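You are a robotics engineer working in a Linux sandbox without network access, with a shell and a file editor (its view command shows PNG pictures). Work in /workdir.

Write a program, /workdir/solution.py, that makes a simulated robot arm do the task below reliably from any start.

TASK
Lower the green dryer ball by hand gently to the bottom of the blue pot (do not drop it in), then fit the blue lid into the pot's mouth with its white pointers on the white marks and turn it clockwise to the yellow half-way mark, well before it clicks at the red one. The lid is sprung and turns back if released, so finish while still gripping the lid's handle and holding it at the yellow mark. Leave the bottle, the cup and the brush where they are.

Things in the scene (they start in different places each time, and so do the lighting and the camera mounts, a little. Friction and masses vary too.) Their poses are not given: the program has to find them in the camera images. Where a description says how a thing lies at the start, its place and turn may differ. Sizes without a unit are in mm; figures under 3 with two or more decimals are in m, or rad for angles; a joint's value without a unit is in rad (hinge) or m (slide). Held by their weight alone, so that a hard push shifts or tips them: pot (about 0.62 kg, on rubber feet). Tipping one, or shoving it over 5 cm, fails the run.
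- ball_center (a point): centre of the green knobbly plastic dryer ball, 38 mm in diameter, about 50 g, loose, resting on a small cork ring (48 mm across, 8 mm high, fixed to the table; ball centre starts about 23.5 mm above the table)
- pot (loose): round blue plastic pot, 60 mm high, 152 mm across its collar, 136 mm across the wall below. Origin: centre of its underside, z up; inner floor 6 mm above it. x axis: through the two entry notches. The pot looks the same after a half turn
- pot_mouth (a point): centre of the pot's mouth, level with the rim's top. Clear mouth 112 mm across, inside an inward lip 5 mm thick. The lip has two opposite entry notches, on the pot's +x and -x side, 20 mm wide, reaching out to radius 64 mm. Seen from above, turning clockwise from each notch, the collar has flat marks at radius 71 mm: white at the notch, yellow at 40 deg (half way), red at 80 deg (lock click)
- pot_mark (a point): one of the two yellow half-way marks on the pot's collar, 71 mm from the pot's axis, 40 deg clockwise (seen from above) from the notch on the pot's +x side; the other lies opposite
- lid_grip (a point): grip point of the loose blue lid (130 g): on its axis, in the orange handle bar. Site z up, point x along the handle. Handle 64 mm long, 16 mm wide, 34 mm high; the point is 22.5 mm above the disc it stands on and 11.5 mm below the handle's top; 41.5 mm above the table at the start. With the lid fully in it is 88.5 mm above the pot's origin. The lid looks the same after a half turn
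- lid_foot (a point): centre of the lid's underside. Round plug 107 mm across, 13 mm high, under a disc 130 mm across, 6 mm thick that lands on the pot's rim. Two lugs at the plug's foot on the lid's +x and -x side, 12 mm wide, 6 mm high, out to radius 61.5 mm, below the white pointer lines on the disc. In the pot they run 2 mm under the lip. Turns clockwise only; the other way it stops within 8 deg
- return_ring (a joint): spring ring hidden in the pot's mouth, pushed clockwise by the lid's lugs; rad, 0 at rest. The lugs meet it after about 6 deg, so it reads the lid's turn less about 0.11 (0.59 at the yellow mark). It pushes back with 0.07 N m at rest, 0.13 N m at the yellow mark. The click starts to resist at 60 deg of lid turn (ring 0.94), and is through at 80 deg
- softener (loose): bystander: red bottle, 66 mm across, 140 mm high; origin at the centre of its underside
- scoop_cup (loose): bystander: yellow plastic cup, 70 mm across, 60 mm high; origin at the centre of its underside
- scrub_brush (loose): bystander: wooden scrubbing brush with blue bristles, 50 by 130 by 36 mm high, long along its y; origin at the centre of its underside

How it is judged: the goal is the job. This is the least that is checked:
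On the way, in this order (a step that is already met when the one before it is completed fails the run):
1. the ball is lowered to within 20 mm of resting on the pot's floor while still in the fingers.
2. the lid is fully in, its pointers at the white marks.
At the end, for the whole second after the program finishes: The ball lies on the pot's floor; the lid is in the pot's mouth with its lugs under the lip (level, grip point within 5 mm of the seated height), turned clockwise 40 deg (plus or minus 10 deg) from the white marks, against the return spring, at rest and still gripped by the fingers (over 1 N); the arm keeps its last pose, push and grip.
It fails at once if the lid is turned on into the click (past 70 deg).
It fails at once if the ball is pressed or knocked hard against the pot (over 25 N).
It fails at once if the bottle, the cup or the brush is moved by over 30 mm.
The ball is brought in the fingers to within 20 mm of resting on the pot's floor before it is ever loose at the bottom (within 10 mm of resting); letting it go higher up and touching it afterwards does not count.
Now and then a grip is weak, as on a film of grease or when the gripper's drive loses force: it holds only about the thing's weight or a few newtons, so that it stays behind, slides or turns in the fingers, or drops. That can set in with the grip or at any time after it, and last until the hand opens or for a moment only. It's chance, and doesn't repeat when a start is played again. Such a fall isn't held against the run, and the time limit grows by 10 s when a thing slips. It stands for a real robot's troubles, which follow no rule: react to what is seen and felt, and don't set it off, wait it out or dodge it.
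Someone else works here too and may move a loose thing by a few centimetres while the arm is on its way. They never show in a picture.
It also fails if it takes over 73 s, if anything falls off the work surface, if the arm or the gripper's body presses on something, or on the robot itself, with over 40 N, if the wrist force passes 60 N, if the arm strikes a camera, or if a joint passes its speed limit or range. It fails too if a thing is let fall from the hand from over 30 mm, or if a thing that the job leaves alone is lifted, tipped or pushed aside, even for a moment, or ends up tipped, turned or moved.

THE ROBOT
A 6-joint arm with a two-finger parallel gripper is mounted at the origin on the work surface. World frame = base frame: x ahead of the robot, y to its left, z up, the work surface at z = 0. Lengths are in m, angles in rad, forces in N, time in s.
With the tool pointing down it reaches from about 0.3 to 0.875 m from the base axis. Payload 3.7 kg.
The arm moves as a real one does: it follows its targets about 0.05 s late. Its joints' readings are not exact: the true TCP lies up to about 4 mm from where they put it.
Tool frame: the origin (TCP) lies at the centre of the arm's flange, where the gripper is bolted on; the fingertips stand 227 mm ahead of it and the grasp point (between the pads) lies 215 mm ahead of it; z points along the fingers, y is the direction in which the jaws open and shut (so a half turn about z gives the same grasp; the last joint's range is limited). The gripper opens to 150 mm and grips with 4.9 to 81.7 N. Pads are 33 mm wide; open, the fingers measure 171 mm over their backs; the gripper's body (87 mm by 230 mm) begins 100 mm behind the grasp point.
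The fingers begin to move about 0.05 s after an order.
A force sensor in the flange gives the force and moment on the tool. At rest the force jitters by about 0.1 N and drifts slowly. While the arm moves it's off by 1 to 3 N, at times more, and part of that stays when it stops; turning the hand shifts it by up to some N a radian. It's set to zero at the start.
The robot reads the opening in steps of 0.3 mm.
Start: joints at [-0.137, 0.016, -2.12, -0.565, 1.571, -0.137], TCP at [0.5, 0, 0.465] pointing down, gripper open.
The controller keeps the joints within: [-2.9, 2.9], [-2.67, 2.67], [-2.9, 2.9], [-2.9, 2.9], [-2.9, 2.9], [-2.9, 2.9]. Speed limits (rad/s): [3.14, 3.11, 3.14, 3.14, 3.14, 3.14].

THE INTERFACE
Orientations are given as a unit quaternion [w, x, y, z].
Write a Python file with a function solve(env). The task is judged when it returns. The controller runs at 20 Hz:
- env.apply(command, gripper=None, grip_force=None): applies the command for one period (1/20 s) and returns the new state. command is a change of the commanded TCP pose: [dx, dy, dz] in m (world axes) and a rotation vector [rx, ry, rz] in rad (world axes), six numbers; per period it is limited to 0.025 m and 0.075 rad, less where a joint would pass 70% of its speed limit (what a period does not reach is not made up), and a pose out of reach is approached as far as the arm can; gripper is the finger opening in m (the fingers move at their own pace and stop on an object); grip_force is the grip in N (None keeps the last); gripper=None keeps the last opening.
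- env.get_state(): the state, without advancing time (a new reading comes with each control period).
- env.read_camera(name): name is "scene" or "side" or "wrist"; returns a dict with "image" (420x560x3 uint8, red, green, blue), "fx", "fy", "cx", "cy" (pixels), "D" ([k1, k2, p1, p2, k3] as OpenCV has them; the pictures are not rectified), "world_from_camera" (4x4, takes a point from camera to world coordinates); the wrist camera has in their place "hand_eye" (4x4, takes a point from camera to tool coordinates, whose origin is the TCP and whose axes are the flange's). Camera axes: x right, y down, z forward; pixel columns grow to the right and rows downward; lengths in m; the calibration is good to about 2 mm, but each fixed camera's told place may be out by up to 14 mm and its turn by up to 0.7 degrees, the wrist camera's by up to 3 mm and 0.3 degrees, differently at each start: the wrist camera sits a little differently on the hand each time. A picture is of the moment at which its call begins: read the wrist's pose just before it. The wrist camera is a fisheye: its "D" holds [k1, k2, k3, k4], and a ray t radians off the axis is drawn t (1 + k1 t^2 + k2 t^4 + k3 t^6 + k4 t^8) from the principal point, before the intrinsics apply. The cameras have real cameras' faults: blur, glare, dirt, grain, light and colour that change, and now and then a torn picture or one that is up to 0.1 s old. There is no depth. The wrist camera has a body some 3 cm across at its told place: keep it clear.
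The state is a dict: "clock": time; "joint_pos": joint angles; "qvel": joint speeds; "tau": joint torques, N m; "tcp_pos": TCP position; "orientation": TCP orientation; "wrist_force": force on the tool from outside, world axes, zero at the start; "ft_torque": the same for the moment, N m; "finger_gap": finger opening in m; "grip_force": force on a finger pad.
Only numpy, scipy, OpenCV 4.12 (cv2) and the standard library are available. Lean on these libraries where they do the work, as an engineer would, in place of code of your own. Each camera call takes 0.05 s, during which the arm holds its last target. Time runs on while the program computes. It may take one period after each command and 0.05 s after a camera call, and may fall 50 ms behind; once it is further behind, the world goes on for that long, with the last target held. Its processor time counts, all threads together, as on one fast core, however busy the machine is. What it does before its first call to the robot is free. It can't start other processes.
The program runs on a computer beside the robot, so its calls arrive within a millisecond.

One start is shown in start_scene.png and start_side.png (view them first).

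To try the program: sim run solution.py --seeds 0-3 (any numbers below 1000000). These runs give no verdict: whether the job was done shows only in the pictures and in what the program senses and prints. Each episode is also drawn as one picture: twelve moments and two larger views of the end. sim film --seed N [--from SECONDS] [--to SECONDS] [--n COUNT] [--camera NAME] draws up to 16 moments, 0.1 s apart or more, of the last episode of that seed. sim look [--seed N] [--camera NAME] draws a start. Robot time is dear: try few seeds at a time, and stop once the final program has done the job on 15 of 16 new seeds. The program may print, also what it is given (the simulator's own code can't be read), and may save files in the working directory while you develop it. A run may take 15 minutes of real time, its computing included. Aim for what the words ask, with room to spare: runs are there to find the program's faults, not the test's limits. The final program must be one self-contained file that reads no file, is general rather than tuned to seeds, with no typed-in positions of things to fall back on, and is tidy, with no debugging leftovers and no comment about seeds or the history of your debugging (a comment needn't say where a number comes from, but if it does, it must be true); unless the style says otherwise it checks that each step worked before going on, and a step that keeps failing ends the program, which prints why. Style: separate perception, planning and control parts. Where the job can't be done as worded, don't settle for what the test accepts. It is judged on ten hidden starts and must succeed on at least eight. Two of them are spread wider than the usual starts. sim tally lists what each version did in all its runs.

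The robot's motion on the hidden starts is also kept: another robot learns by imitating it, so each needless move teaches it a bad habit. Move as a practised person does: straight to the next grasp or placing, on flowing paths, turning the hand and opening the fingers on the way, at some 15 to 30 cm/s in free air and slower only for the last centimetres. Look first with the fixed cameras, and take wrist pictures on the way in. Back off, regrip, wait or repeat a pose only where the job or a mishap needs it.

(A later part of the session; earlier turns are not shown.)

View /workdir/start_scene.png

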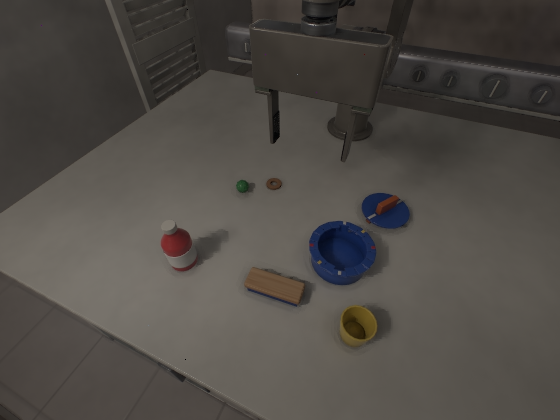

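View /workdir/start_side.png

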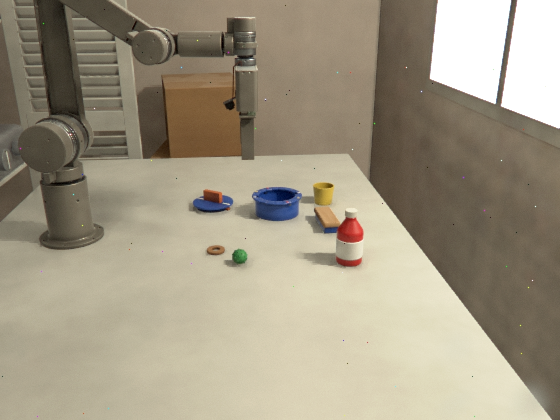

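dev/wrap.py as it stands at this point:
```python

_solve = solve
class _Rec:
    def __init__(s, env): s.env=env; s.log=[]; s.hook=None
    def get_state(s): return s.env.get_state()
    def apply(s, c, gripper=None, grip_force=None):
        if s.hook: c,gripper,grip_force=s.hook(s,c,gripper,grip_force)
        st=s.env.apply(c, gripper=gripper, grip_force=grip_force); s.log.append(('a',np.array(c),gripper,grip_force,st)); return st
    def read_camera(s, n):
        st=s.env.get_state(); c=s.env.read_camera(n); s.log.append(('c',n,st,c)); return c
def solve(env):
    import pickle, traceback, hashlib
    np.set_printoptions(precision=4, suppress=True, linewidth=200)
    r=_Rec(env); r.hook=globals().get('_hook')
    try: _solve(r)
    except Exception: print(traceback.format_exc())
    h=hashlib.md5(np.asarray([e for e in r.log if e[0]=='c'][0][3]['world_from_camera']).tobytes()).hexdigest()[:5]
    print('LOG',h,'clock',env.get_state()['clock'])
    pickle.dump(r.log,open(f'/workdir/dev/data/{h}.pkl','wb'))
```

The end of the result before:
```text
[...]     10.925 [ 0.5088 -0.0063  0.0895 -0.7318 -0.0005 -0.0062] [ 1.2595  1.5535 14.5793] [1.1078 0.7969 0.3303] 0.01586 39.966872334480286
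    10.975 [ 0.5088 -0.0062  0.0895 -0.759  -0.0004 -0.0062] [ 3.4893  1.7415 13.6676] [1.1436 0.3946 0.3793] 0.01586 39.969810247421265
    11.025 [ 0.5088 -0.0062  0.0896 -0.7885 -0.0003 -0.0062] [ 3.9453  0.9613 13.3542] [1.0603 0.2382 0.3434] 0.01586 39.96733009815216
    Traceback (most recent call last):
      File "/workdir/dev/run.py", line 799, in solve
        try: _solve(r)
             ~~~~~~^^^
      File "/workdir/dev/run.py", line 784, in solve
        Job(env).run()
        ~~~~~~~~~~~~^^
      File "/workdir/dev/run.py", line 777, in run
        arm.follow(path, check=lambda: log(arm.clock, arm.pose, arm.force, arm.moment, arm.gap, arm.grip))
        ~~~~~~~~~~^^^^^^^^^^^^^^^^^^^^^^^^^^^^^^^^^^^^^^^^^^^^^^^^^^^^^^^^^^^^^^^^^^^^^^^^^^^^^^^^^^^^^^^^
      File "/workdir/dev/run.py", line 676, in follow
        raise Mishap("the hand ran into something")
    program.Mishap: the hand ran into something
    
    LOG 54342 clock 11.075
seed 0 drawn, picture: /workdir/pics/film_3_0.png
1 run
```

View /workdir/pics/film_3_0.png

```bash
cd /workdir; wc -l dev/p*.py; cat > dev/lib.py <<'E'
import pickle,time,sys
exec(open('/workdir/dev/full.py').read())
np.set_printoptions(precision=4,suppress=True,linewidth=220)
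def hand_of(s):
    T=np.eye(4);T[:3,:3]=Rotation.from_quat(s['orientation'],scalar_first=True).as_matrix();T[:3,3]=s['tcp_pos']
    return pose_of(T@TOOL_FROM_HAND)
def load(h): return pickle.load(open(f'/workdir/dev/data/{h}.pkl','rb'))
def views(h,name='wrist'): return [(e[2]['clock'],View(e[3],hand_of(e[2]),e[2]['finger_gap'])) for e in load(h) if e[0]=='c' and e[1]==name]
def dump(h,t0=0,t1=99):
    L=load(h);p=np.array(L[0][2]['tcp_pos'],float)
    for e in L:
        if e[0]=='a':
            p=p+e[1][:3];s=e[4]
            if t0<=s['clock']<=t1: print('%.2f'%s['clock'],'d',(e[1][:3]*1e3).round(1),'err',((s['tcp_pos']-p)*1e3).round(1),'z %.1f yaw %.1f'%(hand_of(s)[2]*1e3,np.degrees(hand_of(s)[3])),'F',s['wrist_force'].round(1),'M',s['ft_torque'].round(3),'%.1f %.1f'%(s['finger_gap']*1e3,s['grip_force']))
        elif t0<=e[2]['clock']<=t1: print('%.2f'%e[2]['clock'],e[1])
def sheet(h,t0=0,t1=99,cols=4,out='/workdir/dev/a.png'):
    ims=[]
    for t,v in views(h):
        if t0<=t<=t1:
            im=np.ascontiguousarray(v.image[80:330,110:440,::-1]);cv2.putText(im,'%.2f'%t,(5,18),0,.6,(0,255,255),1);ims.append(im)
    while len(ims)%cols: ims.append(ims[0]*0)
    cv2.imwrite(out,np.vstack([np.hstack(ims[i:i+cols]) for i in range(0,len(ims),cols)]))
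E
python3 -c "
exec(open('dev/lib.py').read())
dump('54342');sheet('54342',6.5)"
```

View /workdir/dev/a.png

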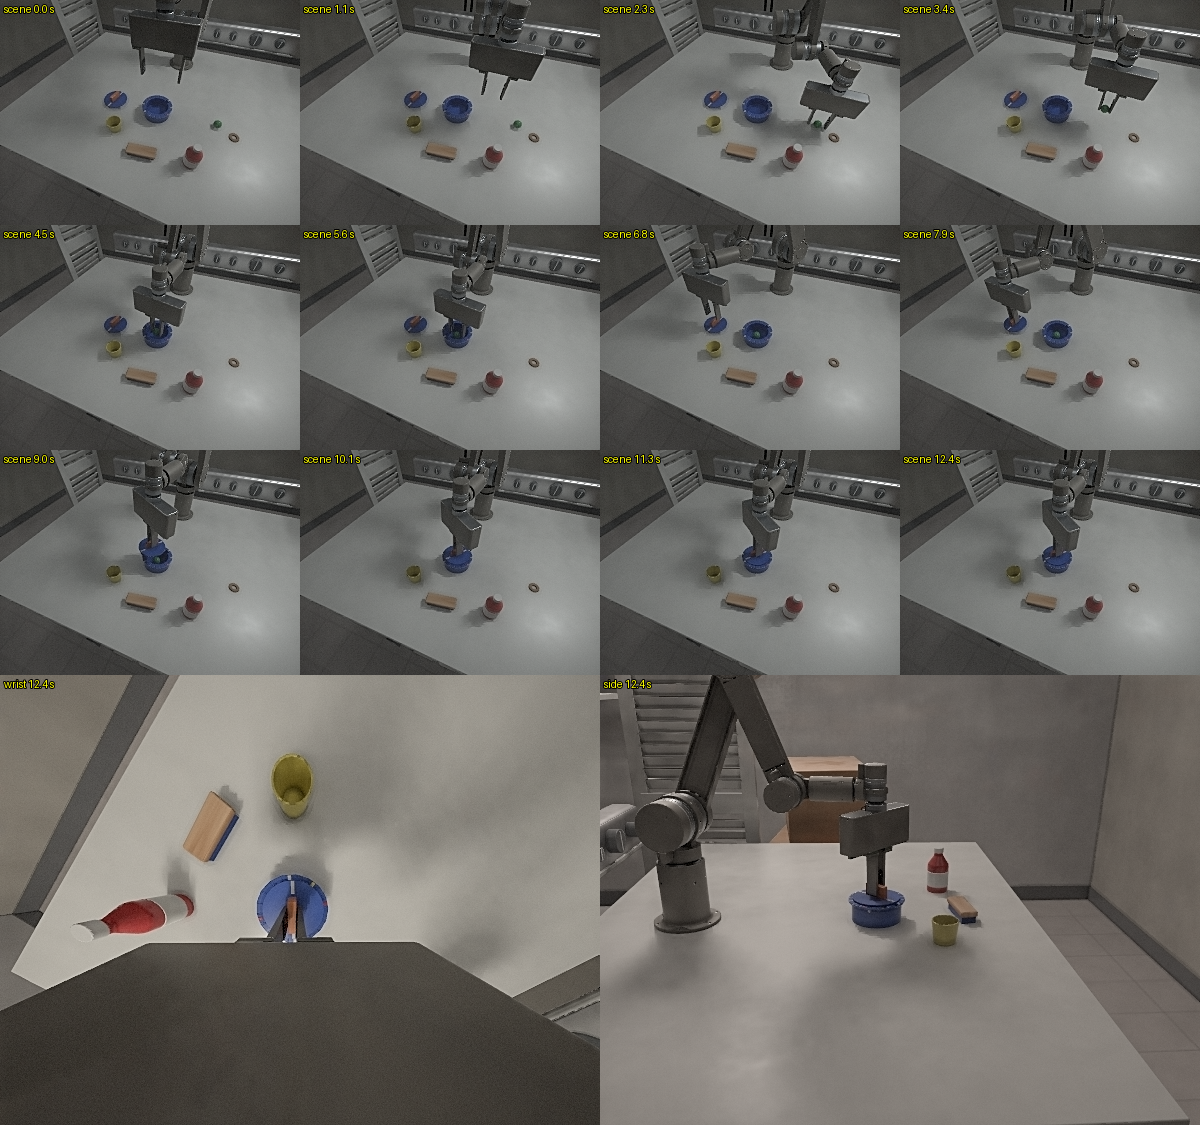

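```text
  133 dev/p0_head.py
  333 dev/p1_perc.py
  135 dev/p2_plan.py
   97 dev/p3_ctrl.py
   86 dev/p4_job.py
  784 total
0.00 scene
0.05 side
0.10 wrist
0.28 d [0. 0. 0.] err [-0.  0.  0.] z 249.7 yaw 0.0 F [ 0.  -0.   0.1] M [-0.008  0.005  0.   ] 150.1 0.0
0.33 d [-0.1  0.8 -0.4] err [ 0.1 -0.8  0.3] z 249.7 yaw 0.0 F [-0.  -0.4  0.2] M [-0.027 -0.002 -0.002] 146.1 0.0
0.38 d [-0.4  4.2 -1.8] err [ 0.4 -4.1  2.1] z 249.7 yaw -0.1 F [-0.4 -1.   0.9] M [-0.126  0.01   0.01 ] 139.1 0.0
0.38 wrist
0.47 d [-0.8  7.9 -3.3] err [ 0.6 -6.6  3.8] z 248.0 yaw -0.0 F [ 0.1 -2.6 -0.7] M [-0.215  0.021  0.021] 122.3 0.0
0.53 d [-0.7  7.2 -3.1] err [ 0.9 -7.8  4.9] z 246.0 yaw -0.2 F [-0.1 -1.2 -0.2] M [-0.097 -0.018 -0.012] 113.5 0.0
0.57 d [-0.8  8.8 -3.8] err [ 0.9 -8.5  5.1] z 242.4 yaw -0.1 F [-0.8  0.5 -1.3] M [-0.047 -0.004 -0.002] 104.6 0.0
0.62 d [-1.  10.4 -4.5] err [ 0.8 -9.5  5.3] z 238.0 yaw -0.1 F [-0.8 -0.9 -0.1] M [-0.076  0.02   0.002] 95.8 0.0
0.68 d [-1.6 18.1 -8. ] err [  1.4 -16.    8.5] z 233.2 yaw -0.1 F [-1.7 -2.5  0.6] M [-0.29   0.04   0.006] 86.9 0.0
0.68 wrist
0.78 d [-1.6 18.4 -8.3] err [  0.6 -12.7   5.5] z 221.9 yaw 0.3 F [-2.4 -3.6  0. ] M [-0.357  0.13   0.045] 72.9 0.0
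0.82 d [-1.  12.2 -5.6] err [  0.9 -12.2   6.9] z 217.7 yaw -0.2 F [-0.3 -0.6  1.3] M [-0.011 -0.065 -0.009] 71.1 0.0
0.88 d [-1.  12.2 -5.7] err [  0.8 -10.8   6.4] z 211.5 yaw -0.0 F [-0.6  0.6 -0.4] M [ 0.068  0.017 -0.002] 70.5 0.0
0.93 d [-1.  12.2 -5.8] err [  0.5 -10.3   5.7] z 205.1 yaw 0.1 F [-0.2 -0.3 -1.3] M [ 0.016  0.012 -0.003] 70.1 0.0
0.97 d [-1.5 18.2 -8.8] err [  1.  -15.3   8.4] z 199.0 yaw 0.0 F [-1.3 -2.4  0.4] M [-0.187  0.024  0.008] 70.1 0.0
0.97 wrist
1.07 d [-1.4 18.1 -8.9] err [  0.4 -12.    5.5] z 187.1 yaw 0.4 F [-1.4 -3.7 -0.4] M [-0.389  0.123  0.034] 70.1 0.0
1.12 d [-0.9 12.  -6.1] err [  0.8 -11.9   7.2] z 182.8 yaw -0.1 F [0.4 0.4 1.2] M [-0.011 -0.066 -0.005] 70.1 0.0
1.18 d [-0.9 12.  -6.2] err [  0.7 -10.6   7. ] z 176.4 yaw 0.0 F [ 0.2 -0.2  0.1] M [0.049 0.004 0.003] 70.1 0.0
1.23 d [-0.9 11.9 -6.3] err [  0.6 -10.2   6.4] z 169.5 yaw 0.1 F [-0.  -0.4 -0.4] M [-0.018  0.03   0.003] 70.1 0.0
1.27 d [-1.4 17.8 -9.6] err [  1.  -15.2   9.3] z 162.9 yaw 0.0 F [-0.5 -2.3  1.6] M [-0.197 -0.007  0.009] 70.1 0.0
1.27 wrist
1.38 d [-1.4 17.6 -9.9] err [  0.1 -12.    5.5] z 149.2 yaw 0.3 F [-1.3 -3.2 -1.7] M [-0.378  0.126  0.039] 70.1 0.0
1.43 d [-0.9 11.6 -6.8] err [  0.3 -11.9   7.4] z 144.1 yaw -0.1 F [ 0.4 -0.4  0. ] M [-0.003 -0.05  -0.022] 70.1 0.0
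1.48 d [-0.9 11.5 -7.1] err [  0.3 -10.6   7.3] z 137.0 yaw 0.0 F [-0.5  0.7  0.1] M [0.052 0.007 0.012] 70.1 0.0
1.52 d [-0.9 11.3 -7.3] err [  0.3 -10.    6.9] z 129.3 yaw 0.1 F [-0.8  0.4  0.5] M [ 0.011  0.027 -0.005] 70.1 0.0
1.57 d [ -1.3  16.5 -11.7] err [  0.7 -14.5  10.8] z 121.6 yaw 0.0 F [-0.8 -1.6  1.1] M [-0.178  0.029  0.007] 70.1 0.0
1.57 wrist
1.68 d [ -1.3  15.5 -13. ] err [  0.2 -10.6   8.1] z 105.9 yaw 0.3 F [-1.7 -3.5  0.2] M [-0.321  0.13   0.027] 70.1 0.0
1.73 d [-0.8  8.8 -9.8] err [ 0.4 -9.3 11.1] z 99.0 yaw -0.1 F [0.4 1.2 1.1] M [ 0.054 -0.029 -0.002] 70.1 0.0
1.77 d [ -0.5   5.6 -10.2] err [ 0.3 -5.1 11.3] z 89.0 yaw 0.1 F [-0.4  2.6  0.2] M [0.166 0.005 0.004] 70.1 0.0
1.82 d [ -0.1   0.8 -10.8] err [-0.3  0.1 10.9] z 77.9 yaw 0.2 F [-0.6  2.3  0.1] M [ 0.206  0.062 -0.004] 70.1 0.0
1.88 d [  0.    0.  -14.6] err [-0.2  1.9 14.5] z 66.8 yaw 0.3 F [-0.2  1.2  0.7] M [ 0.092  0.043 -0.001] 70.1 0.0
1.88 wrist
1.98 d [ -1.3   0.1 -10.5] err [0.1 0.8 4.6] z 46.5 yaw 0.2 F [-0.9 -0.7 -1.5] M [-0.07   0.113 -0.   ] 70.1 0.0
2.02 d [-0.1  0.  -4.9] err [-0.2  0.6  4.6] z 41.5 yaw 0.1 F [ 0.5  0.9 -0.3] M [ 0.033 -0.043 -0.002] 70.1 0.0
2.08 d [ 0.  0. -4.] err [-0.5  0.4  3.1] z 36.0 yaw 0.1 F [-0.8 -0.  -0.9] M [0.002 0.042 0.009] 70.1 0.0
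2.12 d [ 0.  0. -4.] err [-0.5  0.4  2.8] z 31.7 yaw 0.1 F [-1.2  0.2 -1.3] M [-0.001  0.042  0.005] 70.1 0.0
2.17 d [ 0.   0.  -3.6] err [-0.3  0.5  3.2] z 28.6 yaw 0.1 F [-0.7  0.5 -0.4] M [0.024 0.014 0.002] 70.1 0.0
2.23 d [ 0.   0.  -1.7] err [-0.1  0.5  2.1] z 25.8 yaw 0.1 F [-1.1  0.3 -0.3] M [0.011 0.015 0.008] 70.1 0.0
2.27 d [ 0.   0.  -0.7] err [-0.1  0.4  0.7] z 23.7 yaw 0.1 F [-1.2  0.6 -0.4] M [0.022 0.059 0.014] 70.1 0.0
2.33 d [0. 0. 0.] err [-0.   0.2  0. ] z 23.0 yaw 0.1 F [-0.7  0.4 -0.5] M [0.015 0.029 0.01 ] 70.1 0.0
2.38 d [0. 0. 0.] err [0.  0.2 0.2] z 23.2 yaw 0.0 F [-1.   0.1 -0.5] M [-0.005  0.049  0.012] 70.1 0.0
2.42 d [0. 0. 0.] err [0.1 0.1 0.3] z 23.3 yaw 0.0 F [-0.8  0.4 -0.5] M [0.011 0.035 0.006] 66.2 0.0
2.48 d [0. 0. 0.] err [0.1 0.1 0.5] z 23.5 yaw 0.0 F [-0.7  0.3 -0.5] M [0.009 0.022 0.009] 59.2 0.0
2.52 d [0. 0. 0.] err [0.1 0.1 0.6] z 23.6 yaw 0.0 F [-0.6  0.1 -0.4] M [0.    0.022 0.005] 50.9 0.0
2.58 d [0. 0. 0.] err [0.1 0.1 0.7] z 23.7 yaw 0.0 F [ 0.  -0.  -0.5] M [ 0.13  -0.034  0.016] 42.1 0.6
2.62 d [0. 0. 0.] err [0.2 0.  0.8] z 23.8 yaw 0.0 F [-0.2  0.1 -0.8] M [0.015 0.012 0.002] 37.5 8.0
2.67 d [0. 0. 0.] err [0.2 0.  0.8] z 23.8 yaw 0.0 F [-0.2  0.4 -0.9] M [0.014 0.012 0.002] 37.5 8.0
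2.73 d [0.  0.  0.9] err [ 0.2  0.  -0. ] z 23.9 yaw 0.0 F [-0.4  0.3 -2. ] M [-0.009  0.041  0.001] 37.5 8.0
2.77 d [0.  0.  4.5] err [ 0.1 -0.  -3.6] z 24.8 yaw -0.0 F [ 0.1  0.6 -2.5] M [ 0.028 -0.013  0.008] 37.5 8.0
2.77 wrist
2.88 d [-0.   0.   8.5] err [-0.2 -0.2 -6.5] z 30.5 yaw -0.0 F [ 0.6  0.3 -2.6] M [ 0.051 -0.08  -0.001] 37.5 8.0
2.92 d [ 0.  -0.1  7.9] err [-0.6 -0.3 -9.4] z 35.5 yaw -0.0 F [ 0.3 -0.1 -3.6] M [-0.021  0.058 -0.003] 37.5 8.0
2.98 d [ 0.2 -1.4  9.5] err [ -0.8   0.8 -10.4] z 44.0 yaw -0.0 F [-0.2  0.9 -2.4] M [0.072 0.028 0.003] 37.5 8.0
3.02 d [ 0.5 -4.2 10.5] err [ -1.    3.6 -10.5] z 54.4 yaw -0.1 F [-0.1  0.4 -0.9] M [ 0.118  0.002 -0.   ] 37.5 8.0
3.08 d [  1.4 -12.2  15.4] err [ -1.7  11.3 -14.3] z 66.0 yaw -0.1 F [-0.3  4.8 -2.2] M [0.372 0.016 0.003] 37.5 8.0
3.08 wrist
3.17 d [  1.8 -16.2  11.9] err [-1.1 13.1 -3.7] z 88.5 yaw -0.8 F [ 0.2  4.9 -0.1] M [ 0.497 -0.094 -0.001] 37.5 8.0
3.23 d [  1.3 -11.9   6.3] err [-1.1 13.2 -3.7] z 94.7 yaw -0.9 F [-0.5 -0.3 -0.3] M [0.059 0.05  0.019] 37.5 8.0
3.27 d [  1.4 -12.3   5.3] err [-1.3 12.1 -2.3] z 101.5 yaw -1.5 F [-0.2  0.3  0.4] M [-0.008  0.043 -0.003] 37.5 8.0
3.33 d [  1.4 -12.7   4.4] err [-1.3 11.7 -1. ] z 107.2 yaw -2.0 F [ 0.9 -0.6 -0.7] M [0.01  0.001 0.004] 37.5 8.0
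3.38 d [  2.2 -19.4   5.4] err [-1.9 17.2 -1.9] z 111.7 yaw -2.4 F [-0.4  2.5 -1.3] M [ 0.274  0.01  -0.002] 37.5 8.0
3.38 wrist
3.48 d [  2.2 -19.7   4.2] err [-1.4 13.7  0.2] z 117.9 yaw -3.4 F [-0.2  5.  -1. ] M [ 0.443  0.019 -0.009] 37.5 8.0
3.52 d [  1.5 -13.2   2.2] err [-1.3 13.7 -0.2] z 119.7 yaw -3.5 F [ 0.8  1.1 -1.8] M [0.068 0.016 0.003] 37.5 8.0
3.58 d [  1.5 -13.3   1.8] err [-1.3 12.3  0.1] z 121.8 yaw -4.1 F [ 0.3 -0.3 -1.2] M [-0.037  0.006  0.004] 37.5 8.0
3.62 d [  1.5 -13.3   1.4] err [-1.3 11.9  0.6] z 123.6 yaw -4.6 F [-0.2 -0.4 -1.9] M [-0.016  0.01   0.005] 37.5 8.0
3.67 d [  2.3 -20.1   1.4] err [-1.9 17.6  0.7] z 125.1 yaw -5.0 F [-0.9  2.7 -0.9] M [0.27  0.028 0.003] 37.5 8.0
3.67 wrist
3.77 d [  2.3 -20.1   0.5] err [-1.5 13.9  1.6] z 126.6 yaw -6.1 F [ 0.3  3.7 -0.1] M [ 0.422  0.029 -0.012] 37.5 8.0
3.83 d [  1.5 -13.4  -0.1] err [-1.4 13.9  1.6] z 126.4 yaw -6.2 F [ 1.5  0.7 -0.5] M [ 0.051 -0.019  0.01 ] 37.5 8.0
3.88 d [  1.5 -13.4  -0.5] err [-1.3 12.5  1.7] z 125.9 yaw -6.7 F [ 1.3  0.4 -0.7] M [-0.047 -0.004  0.004] 37.5 8.0
3.92 d [  1.5 -13.4  -1. ] err [-1.4 12.   2.1] z 125.4 yaw -7.3 F [-0.5  0.6 -1.5] M [-0.014  0.032  0.002] 37.5 8.0
3.98 d [  2.3 -20.   -2.4] err [-2.  17.6  4. ] z 124.9 yaw -7.7 F [ 0.3  2.4 -0.6] M [ 0.24   0.01  -0.003] 37.5 8.0
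3.98 wrist
4.08 d [  2.2 -19.8  -3.8] err [-1.6 13.7  5.1] z 122.1 yaw -8.7 F [0.5 3.9 0. ] M [ 0.42   0.072 -0.015] 37.5 8.0
4.12 d [  1.3 -12.9  -3.7] err [-1.3 13.5  6.5] z 119.9 yaw -8.8 F [ 1.3 -1.1 -0.2] M [ 0.017 -0.056 -0.002] 37.5 8.0
4.17 d [  1.2 -12.2  -5.1] err [-1.  11.5  7.8] z 116.2 yaw -9.3 F [ 1.1 -1.7 -0. ] M [-0.084 -0.036 -0.014] 37.5 8.0
4.22 d [ 0.9 -9.4 -6.8] err [-0.6  8.5  9.5] z 111.1 yaw -9.8 F [ 1.8 -2.3  0.6] M [-0.139 -0.052 -0.01 ] 37.5 8.0
4.28 d [  0.4  -4.3 -13.8] err [ 0.1  3.4 16.6] z 104.4 yaw -10.2 F [ 1.  -2.1  2.1] M [-0.216  0.009 -0.008] 37.5 8.0
4.28 wrist
4.38 d [  0.2  -0.1 -17.1] err [ 0.  -2.  14.2] z 84.9 yaw -10.5 F [-1.6  0.8 -0.2] M [ 0.036  0.252 -0.021] 37.5 8.0
4.42 d [  0.    0.  -10.2] err [ 0.5 -1.5 15.2] z 75.6 yaw -10.4 F [ 2.  -0.1  1.7] M [-0.01  -0.193 -0.019] 37.5 8.0
4.47 d [ 0.   0.  -8.5] err [ 0.4 -1.  10.8] z 62.8 yaw -10.3 F [ 1.7  0.8 -2.2] M [ 0.001 -0.041 -0.017] 37.5 8.0
4.53 d [ 0.   0.  -6.7] err [-0.1 -0.7  6.3] z 51.6 yaw -10.3 F [ 1.   0.4 -2.3] M [-0.005  0.011 -0.02 ] 37.5 8.0
4.58 d [ 0.   0.  -6.7] err [-0.3 -0.5  5.2] z 43.8 yaw -10.3 F [ 0.7  0.1 -2.2] M [0.005 0.011 0.   ] 37.5 8.0
4.58 wrist
4.67 d [ 0.  0. -3.] err [-0.3 -0.4  0.2] z 35.7 yaw -10.3 F [ 0.  -0.  -2.3] M [0.008 0.069 0.   ] 37.5 8.0
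4.72 d [ 0.   0.  -1.3] err [ 0.1 -0.4  1.4] z 35.7 yaw -10.2 F [ 1.2 -0.  -0.4] M [-0.011 -0.054 -0.01 ] 37.5 8.0
4.78 d [ 0.   0.  -1.3] err [ 0.3 -0.3  2.5] z 35.6 yaw -10.2 F [ 0.8 -0.8 -0.7] M [-0.018 -0.037 -0.007] 37.5 8.0
4.83 d [ 0.   0.  -1.3] err [ 0.4 -0.3  3.3] z 35.0 yaw -10.2 F [ 0.8 -0.2 -0.9] M [-0.007 -0.032 -0.008] 37.5 8.0
4.88 d [ 0.   0.  -1.9] err [ 0.5 -0.2  4.2] z 34.1 yaw -10.2 F [ 0.7 -0.5 -0.7] M [-0.02  -0.016  0.001] 37.5 8.0
4.88 wrist
4.97 d [ 0.   0.  -1.9] err [ 0.3 -0.1  3.1] z 31.1 yaw -10.2 F [ 0.3 -0.4 -1.4] M [-0.009  0.028 -0.011] 37.5 8.0
5.03 d [ 0.   0.  -1.3] err [ 0.3 -0.1  3.1] z 29.9 yaw -10.2 F [ 0.6 -0.2 -0.1] M [-0.009 -0.004 -0.004] 37.5 5.7
5.08 d [ 0.   0.  -1.3] err [ 0.3 -0.1  2.8] z 28.3 yaw -10.2 F [ 1.2 -0.9  0.4] M [-0.036 -0.047 -0.019] 37.5 4.3
5.12 d [ 0.   0.  -1.3] err [ 0.3 -0.   2.5] z 26.8 yaw -10.2 F [ 0.3 -0.5  0.1] M [-0.02  -0.023 -0.011] 37.5 4.2
5.17 d [ 0.   0.  -0.9] err [ 0.4 -0.1  2.2] z 25.6 yaw -10.2 F [-0.6 -1.2 12.4] M [-0.052  0.166 -0.004] 37.5 8.0
5.22 d [0. 0. 0.] err [ 0.5 -0.1  2. ] z 25.4 yaw -10.2 F [-0.3 -1.  13.4] M [-0.094  0.222 -0.006] 37.5 8.0
5.28 d [0. 0. 0.] err [ 0.4 -0.1  1.3] z 24.7 yaw -10.2 F [ 1.  -1.   0.4] M [-0.039 -0.051 -0.002] 41.2 0.0
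5.33 d [0. 0. 0.] err [ 0.2 -0.   1. ] z 24.4 yaw -10.2 F [ 0.9 -0.2 -0.8] M [-0.006 -0.005 -0.006] 48.2 0.0
5.38 d [0.  0.  1.6] err [ 0.2 -0.  -0.8] z 24.2 yaw -10.2 F [ 1.   0.  -0.3] M [-0.02  -0.032 -0.012] 55.5 0.0
5.42 d [0.  0.  3.9] err [-0.1  0.  -4.3] z 24.6 yaw -10.2 F [ 1.  -0.6 -1.5] M [-0.012 -0.042 -0.013] 58.6 0.0
5.42 wrist
5.53 d [-0.  -0.   8.6] err [-0.3  0.  -7.4] z 30.1 yaw -10.1 F [ 1.8 -0.9 -1.1] M [-0.027 -0.123 -0.016] 59.8 0.0
5.58 d [-0.  -0.   7.9] err [ -0.7   0.1 -10.3] z 35.0 yaw -10.1 F [ 0.5 -0.  -2.3] M [-0.007  0.001 -0.006] 60.1 0.0
5.62 d [-0.  -0.   9.6] err [ -0.8   0.1 -11.3] z 43.6 yaw -10.1 F [ 0.7  0.2 -2.1] M [-0.015 -0.04  -0.014] 60.1 0.0
5.67 d [-0.  -0.  11.4] err [ -0.7   0.2 -12.3] z 54.1 yaw -10.1 F [ 1.5 -0.4 -0.8] M [-0.027 -0.042 -0.009] 60.1 0.0
5.72 d [-0.1 -0.1 17.6] err [ -0.6   0.3 -18. ] z 66.0 yaw -10.1 F [ 2.5 -1.1 -1.1] M [-0.015 -0.111 -0.018] 60.1 0.0
5.72 wrist
5.83 d [-0.  -8.8 13.8] err [ 0.1  8.  -6. ] z 91.6 yaw -10.0 F [3.2 2.2 1.6] M [ 0.253 -0.258 -0.02 ] 60.1 0.0
5.88 d [ -0.  -11.6   6.4] err [-0.2 13.  -5.4] z 98.6 yaw -9.8 F [ 0.8  1.6 -1.1] M [ 0.202  0.059 -0.02 ] 60.1 0.0
5.92 d [ -0.  -12.7   4.5] err [-0.3 14.5 -2.1] z 106.5 yaw -9.8 F [1.7 1.3 1.7] M [ 0.101 -0.02  -0.006] 60.1 0.0
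5.97 d [ -0.  -13.1   3.3] err [-0.1 14.3  0.4] z 112.2 yaw -9.9 F [1.7 0.1 2. ] M [ 0.036 -0.057 -0.011] 60.1 0.0
6.03 d [ -0.  -19.9   3.5] err [-0.  19.5 -0.1] z 115.3 yaw -9.9 F [0.9 3.1 1. ] M [ 0.223 -0.035 -0.006] 60.1 0.0
6.03 wrist
6.12 d [ -0.  -20.1   2.2] err [-0.  15.   0.8] z 118.4 yaw -10.5 F [ 1.5  3.9 -0.3] M [ 0.337 -0.085 -0.03 ] 60.1 0.0
6.17 d [  0.  -13.5   0.9] err [-0.3 15.   0.3] z 118.8 yaw -10.1 F [0.  0.3 0.7] M [0.041 0.012 0.01 ] 60.1 0.0
6.22 d [  0.  -13.5   0.5] err [-0.4 13.6  1. ] z 120.1 yaw -10.2 F [-0.3 -1.7 -0.1] M [-0.062  0.003 -0.003] 60.1 0.0
6.28 d [  0.  -13.5   0.2] err [-0.3 13.1  1.8] z 121.0 yaw -10.4 F [0.4 0.3 0.3] M [-0.001 -0.036 -0.007] 60.1 0.0
6.33 d [  0.1 -20.2  -0.5] err [-0.3 18.8  2.4] z 121.2 yaw -10.4 F [0.2 2.  1.1] M [ 0.223 -0.028 -0.012] 60.1 0.0
6.33 wrist
6.42 d [  0.1 -20.2  -1.4] err [-0.1 14.8  3.1] z 120.4 yaw -10.8 F [0.3 4.  0. ] M [ 0.359 -0.041 -0.026] 60.1 0.0
6.47 d [  0.1 -13.4  -1.5] err [-0.3 15.   3.2] z 119.0 yaw -10.4 F [0.3 0.9 0.1] M [ 0.063 -0.018  0.01 ] 60.1 0.0
6.53 d [  0.1 -13.3  -2.1] err [-0.2 13.5  3.7] z 117.4 yaw -10.5 F [ 0.5 -1.7 -0.5] M [-0.063 -0.027 -0.014] 60.1 0.0
6.58 d [  0.1 -13.2  -2.8] err [-0.1 12.9  4.3] z 115.2 yaw -10.6 F [ 0.7 -0.1  0.5] M [-0.006 -0.056 -0.013] 60.1 0.0
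6.62 d [  0.2 -19.3  -6.1] err [-0.1 18.1  7.2] z 112.0 yaw -10.5 F [0.3 2.1 1. ] M [ 0.2   -0.003 -0.009] 60.1 0.0
6.62 wrist
6.72 d [  0.  -17.1 -10.1] err [ 0.1 12.3  8.9] z 103.6 yaw -10.8 F [1.4 2.9 1.5] M [ 0.282  0.005 -0.034] 60.1 0.0
6.78 d [-0.1 -6.  -9.7] err [ 0.4  7.9 12.6] z 97.6 yaw -10.1 F [ 0.7 -1.4  1.7] M [-0.121 -0.039  0.007] 60.1 0.0
6.83 d [ -0.   -0.4 -10. ] err [ 0.5  0.5 13. ] z 88.0 yaw -10.1 F [ 2.4 -3.5  1. ] M [-0.319 -0.056 -0.005] 60.1 0.0
6.88 d [ 0.   0.  -8.3] err [ 0.5 -1.5 10.2] z 76.8 yaw -10.1 F [ 1.6 -1.5  0.7] M [-0.12  -0.047 -0.002] 60.1 0.0
6.92 d [ 0.   0.  -9.2] err [ 0.2 -0.9  8.9] z 66.4 yaw -10.1 F [0.1 0.5 0. ] M [ 0.016 -0.02  -0.012] 60.1 0.0
6.92 wrist
7.03 d [ 0.   0.2 -6.2] err [-0.5  0.1  1.8] z 53.2 yaw -10.0 F [ 0.2 -0.4 -2. ] M [ 0.034  0.072 -0.015] 60.1 0.0
7.08 d [ 0.   0.2 -4. ] err [-0.1 -0.   4. ] z 51.3 yaw -10.0 F [1.  0.  1.1] M [-0.011 -0.049 -0.007] 60.1 0.0
7.12 d [ 0.   0.  -3.6] err [0.3 0.1 4.7] z 48.5 yaw -9.9 F [0.7 0.4 1.4] M [ 0.012 -0.044 -0.01 ] 60.1 0.0
7.17 d [ 0.   0.  -1.7] err [0.4 0.1 3. ] z 45.1 yaw -9.9 F [ 1.   0.4 -0.1] M [-0.002 -0.043 -0.006] 60.1 0.0
7.22 d [ 0.   0.  -0.6] err [0.3 0.2 1. ] z 42.5 yaw -9.9 F [ 1.3  0.2 -1. ] M [-0.007 -0.042 -0.003] 60.1 0.0
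7.28 d [0. 0. 0.] err [0.2 0.3 0.1] z 41.6 yaw -9.9 F [ 1.6  0.1 -1.2] M [ 0.001 -0.033 -0.021] 60.1 0.0
7.33 d [0. 0. 0.] err [0.2 0.3 0.3] z 41.8 yaw -9.9 F [ 1.6 -0.3 -0.4] M [-0.026 -0.041 -0.008] 60.1 0.0
7.38 d [0. 0. 0.] err [0.2 0.3 0.3] z 41.8 yaw -9.9 F [ 1.8 -0.3 -0.5] M [-0.013 -0.055 -0.016] 56.1 0.0
7.42 d [0. 0. 0.] err [0.2 0.3 0.5] z 42.0 yaw -9.9 F [ 1.3 -0.3 -0.7] M [-0.017 -0.035 -0.013] 49.1 0.0
7.47 d [0. 0. 0.] err [0.2 0.3 0.5] z 42.0 yaw -9.9 F [ 1.7 -0.5 -0.7] M [-0.026 -0.049 -0.019] 40.9 0.0
7.53 d [0. 0. 0.] err [0.2 0.3 0.6] z 42.1 yaw -9.9 F [ 1.8 -0.4 -0.6] M [-0.018 -0.048 -0.014] 32.3 0.0
7.58 d [0. 0. 0.] err [0.2 0.3 0.7] z 42.2 yaw -9.9 F [ 1.8 -0.2 -0.5] M [-0.026 -0.062 -0.003] 23.5 0.0
7.62 d [0. 0. 0.] err [0.2 0.2 0.7] z 42.2 yaw -9.9 F [ 1.2 -1.7 -0.9] M [-0.327  0.088  0.017] 15.9 40.1
7.67 d [0. 0. 0.] err [0.2 0.3 0.7] z 42.2 yaw -9.9 F [ 1.9 -0.1 -0.9] M [-0.084 -0.073 -0.013] 15.9 40.0
7.67 wrist
7.78 d [-0.   0.   0.9] err [ 0.2  0.3 -0. ] z 42.3 yaw -9.9 F [ 1.7  0.5 -2.7] M [ 0.02  -0.029 -0.02 ] 15.9 39.9
7.83 d [-0.   0.   4.6] err [ 0.1  0.3 -3.9] z 43.1 yaw -9.9 F [ 1.8 -0.2 -3.2] M [-0.046 -0.09  -0.004] 15.9 39.9
7.83 wrist
7.92 d [-0.   0.1  8.5] err [-0.1  0.4 -6.8] z 48.7 yaw -9.9 F [ 1.7 -0.2 -3.3] M [-0.102 -0.121 -0.012] 15.9 39.9
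7.97 d [-0.   0.5  7.9] err [-0.4  0.1 -9.5] z 53.9 yaw -9.9 F [ 0.3 -0.3 -4. ] M [ 0.015  0.011 -0.013] 15.9 39.9
8.03 d [-0.   1.9  9.4] err [ -0.5  -1.5 -10.2] z 62.6 yaw -10.0 F [ 0.8 -0.3 -3.7] M [-0.066 -0.013 -0.008] 15.9 39.9
8.07 d [-0.   7.2 16.1] err [ -0.5  -6.8 -15.7] z 73.2 yaw -10.5 F [ 1.7 -1.5 -4.5] M [-0.298 -0.098 -0.003] 15.9 39.9
8.07 wrist
8.18 d [-0.1 13.  15.4] err [ -0.1 -11.2  -8. ] z 96.3 yaw -11.4 F [ 1.6 -4.1 -1.7] M [-0.539 -0.211  0.014] 15.9 39.9
8.22 d [-0.1 10.6  8.4] err [  0.  -12.4  -7.6] z 105.1 yaw -13.0 F [ 0.1 -1.  -1.8] M [-0.106  0.063 -0.019] 15.9 39.9
8.28 d [-0.1 11.5  7.1] err [  0.  -12.2  -4.5] z 115.2 yaw -14.2 F [ 1.9 -0.7 -0.4] M [-0.031 -0.035 -0.03 ] 15.9 39.9
8.32 d [-0.1 18.3  8.5] err [  0.2 -17.6  -4.4] z 123.9 yaw -15.7 F [ 2.2 -5.8 -0.1] M [-0.362 -0.104 -0.013] 15.9 39.9
8.32 wrist
8.43 d [-0.1 19.2  6.5] err [  0.2 -14.1  -0. ] z 134.8 yaw -17.5 F [ 2.5 -5.6 -0.9] M [-0.512 -0.137  0.028] 15.9 39.9
8.47 d [-0.1 13.1  3.4] err [  0.3 -14.2  -0.7] z 137.6 yaw -20.0 F [ 1.5 -2.1 -1.5] M [-0.101 -0.064 -0.063] 15.9 39.9
8.53 d [-0.1 13.2  2.8] err [  0.1 -12.9  -0.2] z 140.9 yaw -21.4 F [ 1.9  0.2 -2.4] M [-0.    -0.049 -0.031] 15.9 39.9
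8.57 d [-0.1 20.   3.1] err [  0.2 -18.2  -0.3] z 143.9 yaw -23.1 F [ 2.7 -4.3 -3.1] M [-0.326 -0.058 -0.017] 15.9 39.9
8.57 wrist
8.68 d [-0.1 20.2  1.9] err [  0.1 -14.3   1.6] z 147.7 yaw -25.2 F [ 3.3 -6.5 -2. ] M [-0.527 -0.091  0.013] 15.9 39.9
8.72 d [-0.1 13.5  0.6] err [  0.3 -14.4   1.9] z 148.6 yaw -27.7 F [ 4.4 -2.1 -0.5] M [-0.125 -0.118 -0.065] 15.9 39.9
8.78 d [-0.1 13.5  0. ] err [  0.2 -13.    2.3] z 149.1 yaw -29.0 F [ 5.3 -1.4 -1. ] M [-0.003 -0.131 -0.035] 15.9 39.9
8.82 d [-0.1 20.2 -1.3] err [  0.2 -18.2   3.3] z 148.7 yaw -30.5 F [ 3.2 -3.9 -3.2] M [-0.318 -0.066 -0.027] 15.9 39.9
8.82 wrist
8.93 d [-0.  19.9 -3.4] err [ -0.2 -14.    4.7] z 146.7 yaw -32.1 F [ 2.2 -6.3 -0.8] M [-0.524  0.006  0.   ] 15.9 39.9
8.97 d [ 0.1 12.1 -3.6] err [  0.1 -12.9   6.9] z 145.3 yaw -34.2 F [ 4.5 -3.7  0.9] M [-0.119 -0.199 -0.082] 15.9 40.0
9.03 d [ 0.1  9.9 -4.4] err [ 0.  -9.4  8. ] z 142.0 yaw -35.0 F [ 3.7 -1.4 -0.2] M [ 0.073 -0.135 -0.052] 15.9 39.9
9.07 d [ 0.1 10.3 -7.9] err [-0.  -8.8 11.1] z 137.2 yaw -35.7 F [ 3.5 -2.7 -0.1] M [-0.038 -0.073 -0.045] 15.9 39.9
9.07 wrist
9.18 d [ 0.   4.4 -7.9] err [-0.3 -1.5  7.4] z 125.6 yaw -36.3 F [ 2.8 -2.  -1.5] M [-0.042  0.068 -0.03 ] 15.9 39.9
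9.22 d [ 0.   0.5 -3.8] err [ 0.1 -0.1  7. ] z 121.4 yaw -36.8 F [ 3.8 -1.7 -0.8] M [ 0.022 -0.212 -0.054] 15.9 39.9
9.28 d [ 0.   0.  -2.1] err [0.1 0.5 3.9] z 116.2 yaw -36.9 F [ 4.2 -1.6 -1.3] M [-0.014 -0.156 -0.042] 15.9 39.9
9.32 d [ 0.   0.  -1.9] err [-0.   0.4  2.1] z 112.5 yaw -36.9 F [ 4.1 -1.8 -2.4] M [-0.063 -0.084 -0.045] 15.9 39.9
9.32 wrist
9.43 d [-0.  -0.1 -1.9] err [0.1 0.2 2. ] z 110.5 yaw -37.0 F [ 3.6 -2.1 -1.6] M [-0.08  -0.074 -0.033] 15.9 39.9
9.47 d [-0.  -0.3 -1. ] err [0.4 0.2 2.9] z 110.4 yaw -37.1 F [ 4.8 -2.6 -1.1] M [-0.088 -0.187 -0.05 ] 15.9 39.9
9.53 d [-0.  -0.3 -0.8] err [0.4 0.2 2.8] z 109.5 yaw -37.4 F [ 4.6 -2.3 -1.7] M [-0.093 -0.163 -0.042] 15.9 39.9
9.57 d [-0.1 -0.4 -1.1] err [0.3 0.3 2.7] z 108.3 yaw -37.7 F [ 3.8 -2.2 -1.4] M [-0.071 -0.102 -0.036] 15.9 39.9
9.57 wrist
9.68 d [-0.1 -0.4 -1.1] err [0.2 0.2 1.9] z 106.4 yaw -38.1 F [ 3.7 -3.3 -0.9] M [-0.096 -0.097 -0.039] 15.9 39.9
9.72 d [-0.  -0.3 -0.9] err [0.2 0.2 2.2] z 105.8 yaw -38.4 F [ 4.3 -2.9 -1.5] M [-0.116 -0.156 -0.052] 15.9 39.9
9.78 d [-0.  -0.2 -1.2] err [0.2 0.1 2.4] z 104.8 yaw -38.7 F [ 4.1 -2.9 -1.1] M [-0.11  -0.142 -0.048] 15.9 39.9
9.82 d [-0.  -0.  -1.9] err [ 0.2 -0.1  3. ] z 103.5 yaw -38.8 F [ 4.7 -2.7 -0.8] M [-0.102 -0.141 -0.055] 15.9 39.9
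9.82 wrist
9.93 d [ 0.   0.  -1.9] err [ 0.1 -0.1  2. ] z 100.6 yaw -38.9 F [ 4.5 -1.1 -0.2] M [ 0.311 -0.212 -0.049] 15.9 39.9
9.97 d [ 0.   0.  -1.3] err [ 0.2 -0.1  2.2] z 99.6 yaw -38.9 F [ 3.7 -1.7 -0.2] M [ 0.245 -0.186 -0.045] 15.9 39.9
10.03 d [ 0.   0.  -1.2] err [ 0.2 -0.1  2. ] z 98.1 yaw -38.9 F [ 3.8 -0.5 -1.6] M [ 0.319 -0.195 -0.036] 15.9 39.9
10.07 d [ 0.   0.  -1.9] err [ 0.2 -0.1  2.4] z 96.7 yaw -38.9 F [ 4.2 -0.1 -0.8] M [ 0.363 -0.2   -0.036] 15.9 39.9
10.07 wrist
10.18 d [ 0.   0.  -1.9] err [ 0.1 -0.1  1.7] z 94.1 yaw -38.9 F [ 5.3 -0.2 -0.7] M [ 0.435 -0.294 -0.064] 15.9 39.9
10.22 d [ 0.   0.  -1.2] err [ 0.2 -0.1  2.1] z 93.2 yaw -38.9 F [ 4.3 -1.1 -0.7] M [ 0.25  -0.208 -0.056] 15.9 39.9
10.28 d [ 0.   0.  -1.2] err [ 0.2 -0.1  1.9] z 91.8 yaw -38.9 F [ 4.5 -2.  -0.9] M [ 0.226 -0.22  -0.044] 15.9 39.9
10.32 d [ 0.   0.  -1.3] err [ 0.1 -0.1  1.7] z 90.4 yaw -38.9 F [ 4.8 -1.  -0.5] M [ 0.266 -0.238 -0.047] 15.9 39.9
10.38 d [ 0.   0.  -1.3] err [ 0.2 -0.1  2.1] z 89.5 yaw -38.9 F [-0.1 -0.9 16.2] M [ 0.454  0.792 -0.062] 15.9 40.0
10.43 d [0. 0. 0.] err [ 0.4 -0.1  2.1] z 89.5 yaw -38.9 F [-11.3   0.7  29.7] M [0.82  3.837 0.038] 15.9 40.0
10.47 d [0. 0. 0.] err [ 0.4 -0.1  2.1] z 89.5 yaw -38.9 F [-9.   0.5 26.2] M [0.844 3.351 0.018] 15.9 40.0
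10.53 d [0. 0. 0.] err [ 0.4 -0.1  2.1] z 89.5 yaw -38.9 F [-9.   0.6 26. ] M [0.842 3.329 0.025] 15.9 40.0
10.57 d [0. 0. 0.] err [ 0.4 -0.1  2.1] z 89.5 yaw -38.9 F [-9.2  0.6 26.1] M [0.839 3.346 0.028] 15.9 40.0
10.62 d [0. 0. 0.] err [ 0.4 -0.1  2.1] z 89.5 yaw -38.9 F [-9.1  0.7 26.1] M [0.836 3.338 0.021] 15.9 40.0
10.68 d [0. 0. 0.] err [ 0.4 -0.1  2.1] z 89.5 yaw -38.9 F [-9.1  0.7 26.1] M [0.829 3.335 0.019] 15.9 40.0
10.72 d [0. 0. 0.] err [ 0.4 -0.1  2.1] z 89.5 yaw -39.0 F [-8.9  0.3 25.8] M [0.786 3.231 0.223] 15.9 39.9
10.78 d [0. 0. 0.] err [ 0.4 -0.1  2.1] z 89.5 yaw -39.3 F [-2.4  1.9 19.6] M [1.053 1.546 0.401] 15.9 40.0
10.82 d [0. 0. 0.] err [ 0.4 -0.1  2.1] z 89.5 yaw -39.8 F [ 0.4  1.4 16.3] M [1.044 0.954 0.359] 15.9 40.0
10.88 d [0. 0. 0.] err [ 0.5 -0.1  2.1] z 89.5 yaw -40.7 F [ 0.8  1.9 15.5] M [1.081 0.816 0.332] 15.9 40.0
10.93 d [0. 0. 0.] err [ 0.5 -0.1  2.1] z 89.5 yaw -41.9 F [ 1.3  1.6 14.6] M [1.108 0.797 0.33 ] 15.9 40.0
10.97 d [0. 0. 0.] err [ 0.5 -0.1  2.1] z 89.5 yaw -43.5 F [ 3.5  1.7 13.7] M [1.144 0.395 0.379] 15.9 40.0
11.03 d [0. 0. 0.] err [ 0.5 -0.1  2.1] z 89.6 yaw -45.2 F [ 3.9  1.  13.4] M [1.06  0.238 0.343] 15.9 40.0
11.07 d [ 0.4 -0.1  1.8] err [ 0.1 -0.   0.3] z 89.5 yaw -45.7 F [ 1.   1.2 10.7] M [ 0.985  0.936 -0.348] 15.9 40.0
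```

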